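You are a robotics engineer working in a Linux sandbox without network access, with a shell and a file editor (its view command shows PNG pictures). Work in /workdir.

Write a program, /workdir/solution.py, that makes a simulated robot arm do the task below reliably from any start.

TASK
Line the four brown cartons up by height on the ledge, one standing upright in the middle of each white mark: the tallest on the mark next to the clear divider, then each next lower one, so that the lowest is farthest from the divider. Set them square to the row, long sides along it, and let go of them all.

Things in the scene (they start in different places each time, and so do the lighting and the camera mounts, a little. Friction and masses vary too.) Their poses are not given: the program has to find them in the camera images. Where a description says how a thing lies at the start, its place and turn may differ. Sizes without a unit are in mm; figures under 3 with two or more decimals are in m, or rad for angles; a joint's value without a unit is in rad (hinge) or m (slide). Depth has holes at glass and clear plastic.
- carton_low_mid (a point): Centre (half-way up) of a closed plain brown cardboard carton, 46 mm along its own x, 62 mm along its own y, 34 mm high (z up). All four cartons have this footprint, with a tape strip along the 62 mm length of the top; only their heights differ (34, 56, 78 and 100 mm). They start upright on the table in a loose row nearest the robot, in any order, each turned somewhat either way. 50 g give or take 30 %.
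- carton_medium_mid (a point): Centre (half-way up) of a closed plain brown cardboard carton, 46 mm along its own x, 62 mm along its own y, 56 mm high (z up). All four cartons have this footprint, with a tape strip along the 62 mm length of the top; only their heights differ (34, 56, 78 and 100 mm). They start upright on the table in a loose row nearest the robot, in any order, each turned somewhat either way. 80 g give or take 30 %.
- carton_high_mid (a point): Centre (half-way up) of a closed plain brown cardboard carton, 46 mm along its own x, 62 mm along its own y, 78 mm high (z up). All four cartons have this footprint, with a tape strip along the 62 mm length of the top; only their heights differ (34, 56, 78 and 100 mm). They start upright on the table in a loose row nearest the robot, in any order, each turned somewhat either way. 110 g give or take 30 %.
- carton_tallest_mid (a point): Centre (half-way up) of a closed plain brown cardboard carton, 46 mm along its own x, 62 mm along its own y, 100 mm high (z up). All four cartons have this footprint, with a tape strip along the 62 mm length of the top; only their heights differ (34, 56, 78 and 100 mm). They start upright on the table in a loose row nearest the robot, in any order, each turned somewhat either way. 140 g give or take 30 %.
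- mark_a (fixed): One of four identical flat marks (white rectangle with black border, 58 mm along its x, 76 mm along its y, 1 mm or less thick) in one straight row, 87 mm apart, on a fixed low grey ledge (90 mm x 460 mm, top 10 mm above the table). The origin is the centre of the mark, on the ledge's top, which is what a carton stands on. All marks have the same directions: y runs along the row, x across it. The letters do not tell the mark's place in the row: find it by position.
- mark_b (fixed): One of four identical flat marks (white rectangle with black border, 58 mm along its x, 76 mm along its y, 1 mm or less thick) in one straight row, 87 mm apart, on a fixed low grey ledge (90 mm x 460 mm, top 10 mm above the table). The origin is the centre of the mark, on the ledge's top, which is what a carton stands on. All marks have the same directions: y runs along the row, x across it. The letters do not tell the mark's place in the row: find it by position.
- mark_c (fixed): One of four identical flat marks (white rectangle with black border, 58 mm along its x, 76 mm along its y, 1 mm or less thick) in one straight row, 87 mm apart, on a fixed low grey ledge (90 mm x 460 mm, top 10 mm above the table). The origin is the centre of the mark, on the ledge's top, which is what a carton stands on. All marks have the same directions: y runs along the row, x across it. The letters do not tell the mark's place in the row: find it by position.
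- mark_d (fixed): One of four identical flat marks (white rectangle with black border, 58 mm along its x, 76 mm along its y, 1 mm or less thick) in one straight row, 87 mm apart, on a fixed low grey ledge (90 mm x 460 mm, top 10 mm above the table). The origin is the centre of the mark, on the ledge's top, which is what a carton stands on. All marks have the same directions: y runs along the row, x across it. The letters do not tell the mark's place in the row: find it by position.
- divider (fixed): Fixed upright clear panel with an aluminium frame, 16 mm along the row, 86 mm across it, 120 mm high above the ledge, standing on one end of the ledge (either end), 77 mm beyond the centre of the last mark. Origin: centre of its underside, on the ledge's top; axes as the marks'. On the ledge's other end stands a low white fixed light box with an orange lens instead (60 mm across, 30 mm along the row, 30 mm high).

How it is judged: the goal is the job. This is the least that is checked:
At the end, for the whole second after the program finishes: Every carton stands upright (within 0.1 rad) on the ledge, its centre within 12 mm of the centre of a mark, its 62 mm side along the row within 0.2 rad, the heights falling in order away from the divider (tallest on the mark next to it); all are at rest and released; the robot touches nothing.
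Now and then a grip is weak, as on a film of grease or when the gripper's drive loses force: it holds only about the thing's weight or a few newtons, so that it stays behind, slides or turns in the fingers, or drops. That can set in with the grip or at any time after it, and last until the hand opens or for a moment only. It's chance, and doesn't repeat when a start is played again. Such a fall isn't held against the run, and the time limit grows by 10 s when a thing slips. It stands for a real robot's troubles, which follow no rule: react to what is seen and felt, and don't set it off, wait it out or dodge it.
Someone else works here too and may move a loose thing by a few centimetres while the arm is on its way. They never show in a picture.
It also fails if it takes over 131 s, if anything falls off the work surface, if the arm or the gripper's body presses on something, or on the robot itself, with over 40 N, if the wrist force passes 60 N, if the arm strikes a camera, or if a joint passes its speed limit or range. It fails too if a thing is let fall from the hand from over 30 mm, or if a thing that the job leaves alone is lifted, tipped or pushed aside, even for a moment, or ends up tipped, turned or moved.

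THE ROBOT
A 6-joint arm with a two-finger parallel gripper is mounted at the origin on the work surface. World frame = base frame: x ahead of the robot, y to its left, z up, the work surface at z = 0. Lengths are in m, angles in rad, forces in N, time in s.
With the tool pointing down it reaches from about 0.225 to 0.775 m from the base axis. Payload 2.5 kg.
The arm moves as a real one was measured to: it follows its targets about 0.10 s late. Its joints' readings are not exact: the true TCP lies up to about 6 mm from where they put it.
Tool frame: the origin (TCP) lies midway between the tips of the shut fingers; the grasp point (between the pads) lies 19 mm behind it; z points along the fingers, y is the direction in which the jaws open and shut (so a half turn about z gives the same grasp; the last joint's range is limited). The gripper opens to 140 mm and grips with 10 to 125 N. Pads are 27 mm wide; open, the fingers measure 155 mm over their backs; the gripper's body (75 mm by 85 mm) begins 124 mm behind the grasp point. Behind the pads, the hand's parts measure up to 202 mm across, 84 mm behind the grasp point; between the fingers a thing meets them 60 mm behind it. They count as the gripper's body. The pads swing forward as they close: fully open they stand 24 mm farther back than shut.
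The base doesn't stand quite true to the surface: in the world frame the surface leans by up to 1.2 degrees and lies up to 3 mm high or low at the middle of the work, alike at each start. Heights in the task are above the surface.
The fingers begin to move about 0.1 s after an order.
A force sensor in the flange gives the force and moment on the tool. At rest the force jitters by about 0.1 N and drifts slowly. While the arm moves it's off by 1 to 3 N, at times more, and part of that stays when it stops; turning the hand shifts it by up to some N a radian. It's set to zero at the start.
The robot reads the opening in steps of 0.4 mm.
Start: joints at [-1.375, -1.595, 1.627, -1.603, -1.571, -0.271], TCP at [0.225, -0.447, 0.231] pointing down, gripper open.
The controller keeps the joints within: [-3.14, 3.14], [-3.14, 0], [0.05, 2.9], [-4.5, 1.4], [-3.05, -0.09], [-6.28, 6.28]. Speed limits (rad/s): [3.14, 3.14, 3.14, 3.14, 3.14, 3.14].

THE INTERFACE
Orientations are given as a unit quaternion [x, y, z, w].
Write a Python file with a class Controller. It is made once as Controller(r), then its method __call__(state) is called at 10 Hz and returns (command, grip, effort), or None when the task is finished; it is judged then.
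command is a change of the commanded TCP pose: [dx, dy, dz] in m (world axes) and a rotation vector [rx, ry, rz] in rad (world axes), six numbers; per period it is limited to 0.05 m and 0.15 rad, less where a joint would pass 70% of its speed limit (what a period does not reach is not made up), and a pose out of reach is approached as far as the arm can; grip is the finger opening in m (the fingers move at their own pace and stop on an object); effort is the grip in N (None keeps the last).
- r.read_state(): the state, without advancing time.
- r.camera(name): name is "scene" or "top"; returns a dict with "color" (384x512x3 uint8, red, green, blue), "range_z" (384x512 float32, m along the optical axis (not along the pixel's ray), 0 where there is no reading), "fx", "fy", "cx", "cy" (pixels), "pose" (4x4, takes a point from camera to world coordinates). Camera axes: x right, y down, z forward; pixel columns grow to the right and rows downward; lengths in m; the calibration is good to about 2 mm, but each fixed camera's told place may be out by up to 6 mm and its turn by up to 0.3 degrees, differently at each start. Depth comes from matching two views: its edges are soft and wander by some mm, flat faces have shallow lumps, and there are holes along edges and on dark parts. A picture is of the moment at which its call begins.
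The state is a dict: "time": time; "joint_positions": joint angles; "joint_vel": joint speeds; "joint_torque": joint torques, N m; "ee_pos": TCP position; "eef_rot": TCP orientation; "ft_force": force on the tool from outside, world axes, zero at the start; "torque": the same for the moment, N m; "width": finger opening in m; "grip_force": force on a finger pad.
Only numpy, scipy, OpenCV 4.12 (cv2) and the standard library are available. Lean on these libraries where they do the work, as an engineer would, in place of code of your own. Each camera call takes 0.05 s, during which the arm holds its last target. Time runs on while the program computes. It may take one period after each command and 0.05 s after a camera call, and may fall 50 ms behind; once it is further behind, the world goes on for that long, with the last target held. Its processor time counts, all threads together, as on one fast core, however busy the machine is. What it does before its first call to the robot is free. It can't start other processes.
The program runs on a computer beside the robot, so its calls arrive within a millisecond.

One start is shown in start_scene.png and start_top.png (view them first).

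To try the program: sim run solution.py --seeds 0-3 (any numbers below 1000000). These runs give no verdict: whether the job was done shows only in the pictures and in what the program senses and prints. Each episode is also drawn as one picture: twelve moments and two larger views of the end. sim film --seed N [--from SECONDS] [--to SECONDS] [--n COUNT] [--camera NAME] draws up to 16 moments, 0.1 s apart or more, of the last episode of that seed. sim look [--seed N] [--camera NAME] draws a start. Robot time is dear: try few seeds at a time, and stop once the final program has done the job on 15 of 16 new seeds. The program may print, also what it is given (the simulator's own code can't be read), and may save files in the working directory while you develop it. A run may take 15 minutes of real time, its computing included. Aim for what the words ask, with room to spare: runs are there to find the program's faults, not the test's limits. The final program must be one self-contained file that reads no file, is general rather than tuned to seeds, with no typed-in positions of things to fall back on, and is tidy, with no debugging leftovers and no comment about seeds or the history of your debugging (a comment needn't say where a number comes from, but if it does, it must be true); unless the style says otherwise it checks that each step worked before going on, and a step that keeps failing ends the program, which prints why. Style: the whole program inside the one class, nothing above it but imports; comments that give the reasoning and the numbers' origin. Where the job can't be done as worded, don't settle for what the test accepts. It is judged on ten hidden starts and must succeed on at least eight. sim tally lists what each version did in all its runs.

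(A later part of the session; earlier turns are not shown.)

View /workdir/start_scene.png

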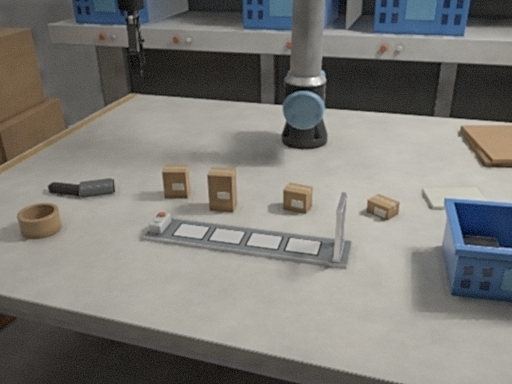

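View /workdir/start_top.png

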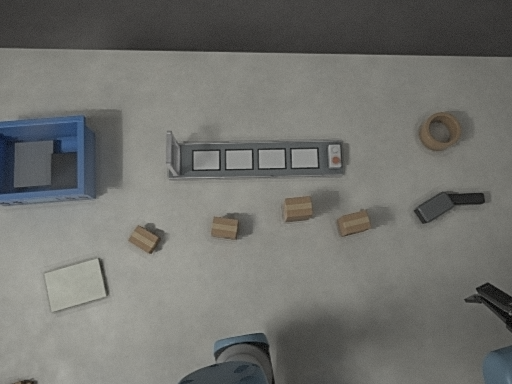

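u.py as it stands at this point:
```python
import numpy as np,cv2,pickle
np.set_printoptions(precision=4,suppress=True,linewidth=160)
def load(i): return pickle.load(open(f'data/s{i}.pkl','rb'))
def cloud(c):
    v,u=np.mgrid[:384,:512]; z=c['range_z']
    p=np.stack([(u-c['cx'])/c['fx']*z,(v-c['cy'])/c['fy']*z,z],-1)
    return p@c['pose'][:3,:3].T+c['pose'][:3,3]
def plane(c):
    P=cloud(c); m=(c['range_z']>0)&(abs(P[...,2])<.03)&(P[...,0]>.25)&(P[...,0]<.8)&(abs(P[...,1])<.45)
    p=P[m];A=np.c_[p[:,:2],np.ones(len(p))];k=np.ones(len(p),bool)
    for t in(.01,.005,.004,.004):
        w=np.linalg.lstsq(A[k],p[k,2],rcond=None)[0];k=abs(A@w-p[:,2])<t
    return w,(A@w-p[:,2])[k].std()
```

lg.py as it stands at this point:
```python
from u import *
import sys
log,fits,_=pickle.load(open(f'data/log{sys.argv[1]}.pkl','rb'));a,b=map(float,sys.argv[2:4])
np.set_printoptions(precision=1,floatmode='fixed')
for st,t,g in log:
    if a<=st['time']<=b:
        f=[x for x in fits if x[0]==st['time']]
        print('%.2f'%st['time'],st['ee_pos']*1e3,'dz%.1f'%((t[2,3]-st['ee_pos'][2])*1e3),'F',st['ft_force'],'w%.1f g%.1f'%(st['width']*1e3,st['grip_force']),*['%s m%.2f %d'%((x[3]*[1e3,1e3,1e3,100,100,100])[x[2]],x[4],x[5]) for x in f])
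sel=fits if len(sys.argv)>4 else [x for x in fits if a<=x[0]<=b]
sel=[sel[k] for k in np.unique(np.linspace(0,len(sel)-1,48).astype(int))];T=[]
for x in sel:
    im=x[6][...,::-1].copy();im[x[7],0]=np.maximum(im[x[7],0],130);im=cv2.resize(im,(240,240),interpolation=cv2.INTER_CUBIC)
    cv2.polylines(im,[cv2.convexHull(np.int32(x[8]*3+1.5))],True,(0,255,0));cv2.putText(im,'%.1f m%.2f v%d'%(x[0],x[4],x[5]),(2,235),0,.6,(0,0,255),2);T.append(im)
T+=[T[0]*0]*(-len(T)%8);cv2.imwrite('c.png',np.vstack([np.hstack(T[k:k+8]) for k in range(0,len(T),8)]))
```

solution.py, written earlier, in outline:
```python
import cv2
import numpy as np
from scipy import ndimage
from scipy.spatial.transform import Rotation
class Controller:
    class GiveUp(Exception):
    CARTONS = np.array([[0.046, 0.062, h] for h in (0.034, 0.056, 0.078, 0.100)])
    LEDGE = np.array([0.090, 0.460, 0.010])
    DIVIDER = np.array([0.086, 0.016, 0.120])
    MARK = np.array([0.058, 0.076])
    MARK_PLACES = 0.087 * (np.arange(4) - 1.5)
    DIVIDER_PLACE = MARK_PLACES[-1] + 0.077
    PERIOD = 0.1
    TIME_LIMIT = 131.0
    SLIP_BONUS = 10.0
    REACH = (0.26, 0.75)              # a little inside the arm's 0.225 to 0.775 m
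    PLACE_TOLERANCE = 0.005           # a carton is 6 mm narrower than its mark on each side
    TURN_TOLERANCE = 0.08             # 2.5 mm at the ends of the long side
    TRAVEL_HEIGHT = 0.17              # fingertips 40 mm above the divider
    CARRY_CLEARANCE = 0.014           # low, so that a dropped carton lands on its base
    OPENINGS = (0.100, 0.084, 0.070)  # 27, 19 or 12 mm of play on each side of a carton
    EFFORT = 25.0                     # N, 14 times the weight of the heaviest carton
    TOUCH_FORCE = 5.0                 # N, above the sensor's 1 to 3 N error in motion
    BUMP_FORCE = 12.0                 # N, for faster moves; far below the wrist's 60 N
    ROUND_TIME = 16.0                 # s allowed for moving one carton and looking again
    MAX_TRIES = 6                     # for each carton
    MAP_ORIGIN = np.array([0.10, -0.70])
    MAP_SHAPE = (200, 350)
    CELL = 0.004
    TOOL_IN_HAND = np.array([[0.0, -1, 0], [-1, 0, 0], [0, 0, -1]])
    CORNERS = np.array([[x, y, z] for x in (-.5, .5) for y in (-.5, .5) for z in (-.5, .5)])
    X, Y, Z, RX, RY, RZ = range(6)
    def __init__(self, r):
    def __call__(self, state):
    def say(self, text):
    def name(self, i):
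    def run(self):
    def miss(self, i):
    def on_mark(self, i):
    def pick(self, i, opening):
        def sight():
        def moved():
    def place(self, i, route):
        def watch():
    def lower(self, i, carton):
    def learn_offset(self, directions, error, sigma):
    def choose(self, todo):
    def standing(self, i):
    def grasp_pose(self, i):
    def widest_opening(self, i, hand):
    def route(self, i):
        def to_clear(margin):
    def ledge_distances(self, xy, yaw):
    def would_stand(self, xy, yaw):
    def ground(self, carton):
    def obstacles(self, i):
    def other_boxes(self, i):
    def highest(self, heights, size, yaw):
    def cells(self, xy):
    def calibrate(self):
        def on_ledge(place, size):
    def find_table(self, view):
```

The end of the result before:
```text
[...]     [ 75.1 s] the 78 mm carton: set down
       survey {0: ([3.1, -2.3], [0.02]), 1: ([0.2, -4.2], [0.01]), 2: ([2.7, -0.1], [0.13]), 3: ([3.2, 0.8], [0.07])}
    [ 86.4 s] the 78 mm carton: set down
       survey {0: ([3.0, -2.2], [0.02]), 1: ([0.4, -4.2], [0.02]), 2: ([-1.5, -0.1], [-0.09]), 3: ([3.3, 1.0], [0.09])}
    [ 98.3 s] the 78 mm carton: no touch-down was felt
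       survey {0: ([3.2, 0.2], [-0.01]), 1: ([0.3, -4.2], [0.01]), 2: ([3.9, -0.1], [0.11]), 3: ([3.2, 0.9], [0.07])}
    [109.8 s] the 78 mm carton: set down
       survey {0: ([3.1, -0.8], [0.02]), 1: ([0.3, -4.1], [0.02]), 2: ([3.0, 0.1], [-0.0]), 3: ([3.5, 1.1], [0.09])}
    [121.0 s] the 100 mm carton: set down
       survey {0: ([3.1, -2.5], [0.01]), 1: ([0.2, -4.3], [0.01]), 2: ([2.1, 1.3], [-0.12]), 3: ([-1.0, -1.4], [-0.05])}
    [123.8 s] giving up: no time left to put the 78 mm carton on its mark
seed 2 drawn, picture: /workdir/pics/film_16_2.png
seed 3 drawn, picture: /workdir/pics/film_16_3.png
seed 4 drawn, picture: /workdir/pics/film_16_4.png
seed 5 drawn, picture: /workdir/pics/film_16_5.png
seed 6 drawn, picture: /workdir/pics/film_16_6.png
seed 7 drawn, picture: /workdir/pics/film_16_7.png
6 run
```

```bash
cd /workdir; ls -la data | tail -20; cat > salv.py <<'E'
from u import *
S=[]
for tag in(5055,3504,2156,3654,6329,1539):
    U=pickle._Unpickler(open(f'data/log{tag}.pkl','rb'))
    try: log,fits,ims=U.load()
    except Exception as e:
        st=U.metastack+[U.stack];log,fits=st[0][:2];ims=st[1]
    ims=[x for x in ims if isinstance(x,tuple) and len(x)==5]
    print(tag,len(ims));S+=[(tag,)+x for x in ims]
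    pickle.dump((log,fits,[]),open(f'data/log{tag}.pkl','wb'))
pickle.dump(S,open('/tmp/S.pkl','wb'))
from solution import Controller as C
T=[]
for tag in(5055,3504,3654,6329,1539):
    x=[s for s in S if s[0]==tag][-1];v=x[1][0];u,w=C.project(v,x[4][:3,3])[0].astype(int);sl=np.s_[w-36:w+28,u-80:u+80]
    T.append(np.hstack([cv2.resize(np.uint8(np.clip(k,0,255)),None,fx=6,fy=6,interpolation=0) for k in(v['color'][sl][...,::-1]*1.5,np.dstack([v['tint'][sl]*700+40]*3))]))
cv2.imwrite('a.png',np.vstack(T))
E
python3 salv.py; python3 lg.py 6329 79 84 | tail -32; python3 lg.py 5055 62 68 | tail -36
```

View /workdir/a.png

View /workdir/c.png

View /workdir/pics/film_16_4.png

```text
total 415492
drwxr-xr-x 2 agent agent     4096 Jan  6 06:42 .
drwxr-xr-x 4 agent agent     4096 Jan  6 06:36 ..
-rw-r--r-- 1 agent agent 67108864 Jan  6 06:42 log1539.pkl
-rw-r--r-- 1 agent agent 12499284 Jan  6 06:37 log2156.pkl
-rw-r--r-- 1 agent agent 67108864 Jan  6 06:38 log3504.pkl
-rw-r--r-- 1 agent agent 67108864 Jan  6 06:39 log3654.pkl
-rw-r--r-- 1 agent agent  5529914 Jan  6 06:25 log3769.pkl
-rw-r--r-- 1 agent agent 67108864 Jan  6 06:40 log5055.pkl
-rw-r--r-- 1 agent agent 67108864 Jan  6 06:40 log6329.pkl
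-rw-r--r-- 1 agent agent  5782558 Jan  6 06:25 log7938.pkl
-rw-r--r-- 1 agent agent  8260235 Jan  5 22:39 s0.pkl
-rw-r--r-- 1 agent agent  8260235 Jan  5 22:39 s1.pkl
-rw-r--r-- 1 agent agent  8260235 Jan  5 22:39 s2.pkl
-rw-r--r-- 1 agent agent  8260235 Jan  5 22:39 s3.pkl
-rw-r--r-- 1 agent agent  8260235 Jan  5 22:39 s4.pkl
-rw-r--r-- 1 agent agent  8260235 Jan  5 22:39 s5.pkl
-rw-r--r-- 1 agent agent  8260235 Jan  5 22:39 s6.pkl
-rw-r--r-- 1 agent agent  8260235 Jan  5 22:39 s7.pkl
5055 5
3504 5
2156 1
3654 5
6329 5
1539 5
80.55 [604.0  -5.5  40.2] dz0.0 F [ 2.3 -1.8  0.9] w100.2 g0.0
80.65 [604.0  -5.5  40.2] dz0.0 F [ 2.3 -1.8  0.5] w77.5 g0.0
80.75 [604.0  -5.5  40.2] dz0.0 F [ 2.4 -1.9  0.6] w52.5 g0.0
80.85 [604.1  -5.5  40.4] dz-0.2 F [ 2.1 -2.0  2.9] w46.1 g24.0
80.95 [604.1  -5.5  40.4] dz6.9 F [ 2.0 -2.0  3.0] w46.1 g24.0 [-0.3  1.6] m0.63 0 [ 0.6 -0.4 -5.5] m0.76 0
81.15 [603.7  -5.4  41.8] dz12.6 F [ 2.8 -2.2 -1.7] w46.1 g24.2 [0.0 0.3 0.2] m0.76 0
81.30 [603.8  -5.4  48.6] dz5.7 F [ 2.6 -1.5 -1.6] w45.4 g18.5 [ 0.3 -0.4  1.3] m0.79 1
81.45 [603.9  -5.6  54.1] dz0.3 F [ 2.7 -1.6 -0.7] w45.0 g31.6 [ 1.8 -5.7  6.5] m0.78 1
81.60 [603.7  -6.3  54.3] dz0.0 F [ 2.1 -2.4 -1.3] w45.0 g31.6 [ 1.4 -5.9  6.7] m0.77 1
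81.75 [603.6  -6.9  54.2] dz0.0 F [ 1.7 -1.5 -1.5] w45.0 g31.6
81.85 [603.6  -6.4  54.2] dz0.1 F [ 2.0 -1.6 -1.1] w45.0 g31.6
81.95 [603.6  -6.3  54.2] dz0.1 F [ 2.1 -1.5 -0.8] w45.0 g31.6
82.05 [603.6  -6.3  54.2] dz0.1 F [ 2.2 -1.3 -1.2] w45.0 g31.6 [ 1.3 -5.8  7.0] m0.77 1
82.20 [603.5  -7.4  54.0] dz0.2 F [ 1.9 -2.6 -1.5] w45.0 g31.7
82.30 [603.4  -7.5  54.1] dz0.2 F [ 2.0 -0.4 -1.0] w45.0 g31.7
82.40 [603.4  -7.6  54.2] dz0.1 F [ 2.2 -1.2 -1.2] w45.0 g31.7
82.50 [603.4  -7.8  54.2] dz-0.9 F [ 2.2 -1.7 -1.1] w45.0 g31.7
82.60 [603.4  -7.9  53.9] dz-1.7 F [ 2.3 -1.5 -0.9] w45.0 g31.7
82.70 [603.4  -7.9  53.1] dz-1.8 F [ 2.2 -1.4 -1.0] w45.0 g31.7
82.80 [603.4  -7.9  52.1] dz-1.8 F [ 1.9 -1.4 -0.9] w45.0 g31.7
82.90 [603.4  -7.9  51.1] dz-1.4 F [ 2.3 -1.5 -0.9] w45.0 g31.7
83.00 [603.4  -7.8  50.1] dz-1.1 F [ 2.1 -1.6 -0.9] w45.0 g31.7
83.10 [603.4  -7.8  49.5] dz-1.0 F [ 2.1 -1.6 -0.7] w45.0 g31.7
83.20 [603.4  -7.8  48.9] dz-1.0 F [ 2.5 -1.6 -0.7] w45.0 g31.7
83.30 [603.4  -7.8  48.3] dz-1.0 F [ 2.2 -1.5 -0.2] w45.0 g31.7
83.40 [603.4  -7.9  47.7] dz-1.0 F [ 2.3 -1.7 -0.2] w45.0 g31.7
83.50 [603.4  -7.9  47.2] dz-1.0 F [ 2.1 -1.6 -0.6] w45.0 g31.7
83.60 [603.4  -7.9  46.6] dz-1.0 F [ 2.2 -1.9 -0.7] w45.0 g31.7
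83.70 [603.4  -7.9  46.0] dz-1.0 F [ 2.1 -2.1 -0.8] w45.0 g31.7
83.80 [603.5  -7.9  45.5] dz-1.1 F [ 0.9 -1.9  3.6] w45.0 g32.1
83.90 [603.5  -8.0  45.3] dz0.0 F [-2.5 -1.5 11.5] w45.0 g32.8
84.00 [603.7  -8.0  45.4] dz-0.1 F [-0.5 -1.6  8.2] w45.0 g32.5
63.38 [486.6  70.0  75.1] dz0.3 F [-1.9  0.3 -1.7] w45.4 g24.8 [-0.4 -1.7 -0.1] m0.94 1
63.52 [492.7  51.7  75.2] dz0.3 F [-0.5  1.2 -2.3] w45.4 g24.8 [-0.5 -1.6 -0.1] m0.91 1
63.67 [498.7  33.3  75.2] dz0.3 F [-0.9  0.9 -2.3] w45.4 g24.8 [-0.8 -1.9 -1.0] m0.93 1
63.83 [504.8  15.0  75.3] dz0.3 F [-1.7  1.0 -2.1] w45.4 g24.8 [-0.9 -2.0 -1.5] m0.91 1
63.98 [510.8  -3.3  75.4] dz0.3 F [-1.9  1.3 -1.4] w45.4 g24.8 [-0.6 -2.0 -0.7] m0.91 1
64.12 [516.9 -21.6  75.5] dz0.3 F [-1.6  0.4 -1.1] w45.4 g24.9 [-0.8 -2.1 -1.2] m0.92 1
64.28 [522.9 -39.9  75.5] dz0.3 F [-0.7  1.4 -1.9] w45.4 g24.9 [-1.2 -2.1 -2.0] m0.92 1
64.42 [529.0 -58.2  75.6] dz0.3 F [-2.1  1.0 -1.2] w45.4 g24.8 [-1.3 -2.1 -1.6] m0.92 1
64.58 [535.0 -76.5  75.7] dz0.3 F [-2.1  1.3 -1.4] w45.4 g24.9 [-1.4 -2.4 -0.3] m0.92 1
64.72 [541.1 -94.9  75.7] dz0.3 F [-1.2  1.4 -2.1] w45.4 g24.9 [-1.3 -1.8 -1.5] m0.89 1
64.88 [ 547.1 -113.2   75.8] dz0.3 F [-1.1  0.8 -1.0] w45.4 g24.9 [-1.5 -2.4 -1.6] m0.88 1
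65.03 [ 553.2 -131.5   75.9] dz0.3 F [-1.9  0.7 -1.4] w45.4 g24.9 [-1.2 -3.2  0.2] m0.88 1
65.17 [ 559.3 -149.8   75.9] dz0.2 F [-2.8  1.3 -1.8] w45.4 g24.9 [-0.7 -2.9  2.0] m0.89 1
65.33 [ 564.5 -165.9   75.9] dz0.4 F [-1.9  0.2 -2.1] w45.4 g24.8 [-0.8 -2.4  1.8] m0.89 1
65.47 [ 569.1 -173.1   76.0] dz0.6 F [-2.4 -1.5 -2.4] w45.4 g24.9 [-0.9 -1.4  3.3] m0.90 1
65.62 [ 580.2 -173.6   76.2] dz0.6 F [-3.7 -0.9 -2.3] w45.4 g24.9 [-0.8 -1.5  2.9] m0.90 1
65.78 [ 597.8 -173.6   76.5] dz0.6 F [-2.0 -0.0 -1.4] w45.4 g24.9 [-0.6 -1.4  3.2] m0.90 1
65.92 [ 615.8 -173.5   76.7] dz0.6 F [-2.0 -1.3 -1.7] w45.4 g26.0 [ 0.1 -6.0  5.4] m0.86 1
66.08 [ 633.8 -173.6   76.9] dz0.5 F [-2.5 -1.3 -2.7] w45.4 g26.0 [-2.3 -5.9  2.5] m0.83 0
66.22 [ 649.5 -173.5   77.0] dz0.0 F [-2.0 -1.3 -2.5] w45.4 g26.0 [-2.1 -6.0  3.3] m0.76 1
66.38 [ 654.6 -173.5   76.9] dz0.1 F [ 0.4 -1.2 -2.0] w45.4 g26.0
66.47 [ 650.3 -173.4   76.8] dz0.3 F [-1.3 -1.1 -2.1] w45.4 g26.0
66.58 [ 649.5 -173.5   76.9] dz0.2 F [-0.6 -1.1 -1.7] w45.4 g26.0
66.67 [ 649.4 -173.5   76.9] dz-0.1 F [-0.4 -0.9 -1.8] w45.4 g26.0 [-2.2 -6.4  3.1] m0.82 1
66.83 [ 649.4 -173.2   76.7] dz0.1 F [-0.9 -1.5 -1.7] w45.4 g26.0
66.92 [ 649.6 -171.2   76.6] dz0.2 F [-0.9 -0.4 -2.0] w45.4 g26.0
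67.03 [ 649.6 -170.9   76.6] dz-0.9 F [-1.0 -0.8 -1.8] w45.4 g26.0
67.12 [ 649.7 -171.0   76.4] dz-1.7 F [-0.8 -1.0 -1.3] w45.4 g26.0
67.22 [ 649.6 -170.9   75.4] dz-1.8 F [-0.7 -0.8 -1.6] w45.4 g26.0
67.33 [ 649.6 -170.9   74.4] dz-1.3 F [-0.3 -1.2 -1.8] w45.4 g26.0
67.42 [ 649.5 -170.8   73.4] dz-1.0 F [-0.7 -0.9 -1.7] w45.4 g26.0
67.53 [ 649.6 -170.8   72.8] dz-0.9 F [-1.2 -1.0 -1.4] w45.4 g26.0
67.62 [ 649.6 -170.8   72.2] dz-0.9 F [-1.0 -1.0 -1.3] w45.4 g26.0
67.72 [ 649.6 -170.8   71.6] dz-0.9 F [-0.8 -1.1 -1.3] w45.4 g26.0
67.83 [ 649.6 -170.8   71.0] dz-0.9 F [-1.1 -1.0 -1.5] w45.4 g26.0
67.92 [ 649.6 -170.8   70.4] dz-0.9 F [-0.7 -0.7 -1.2] w45.4 g26.0
```

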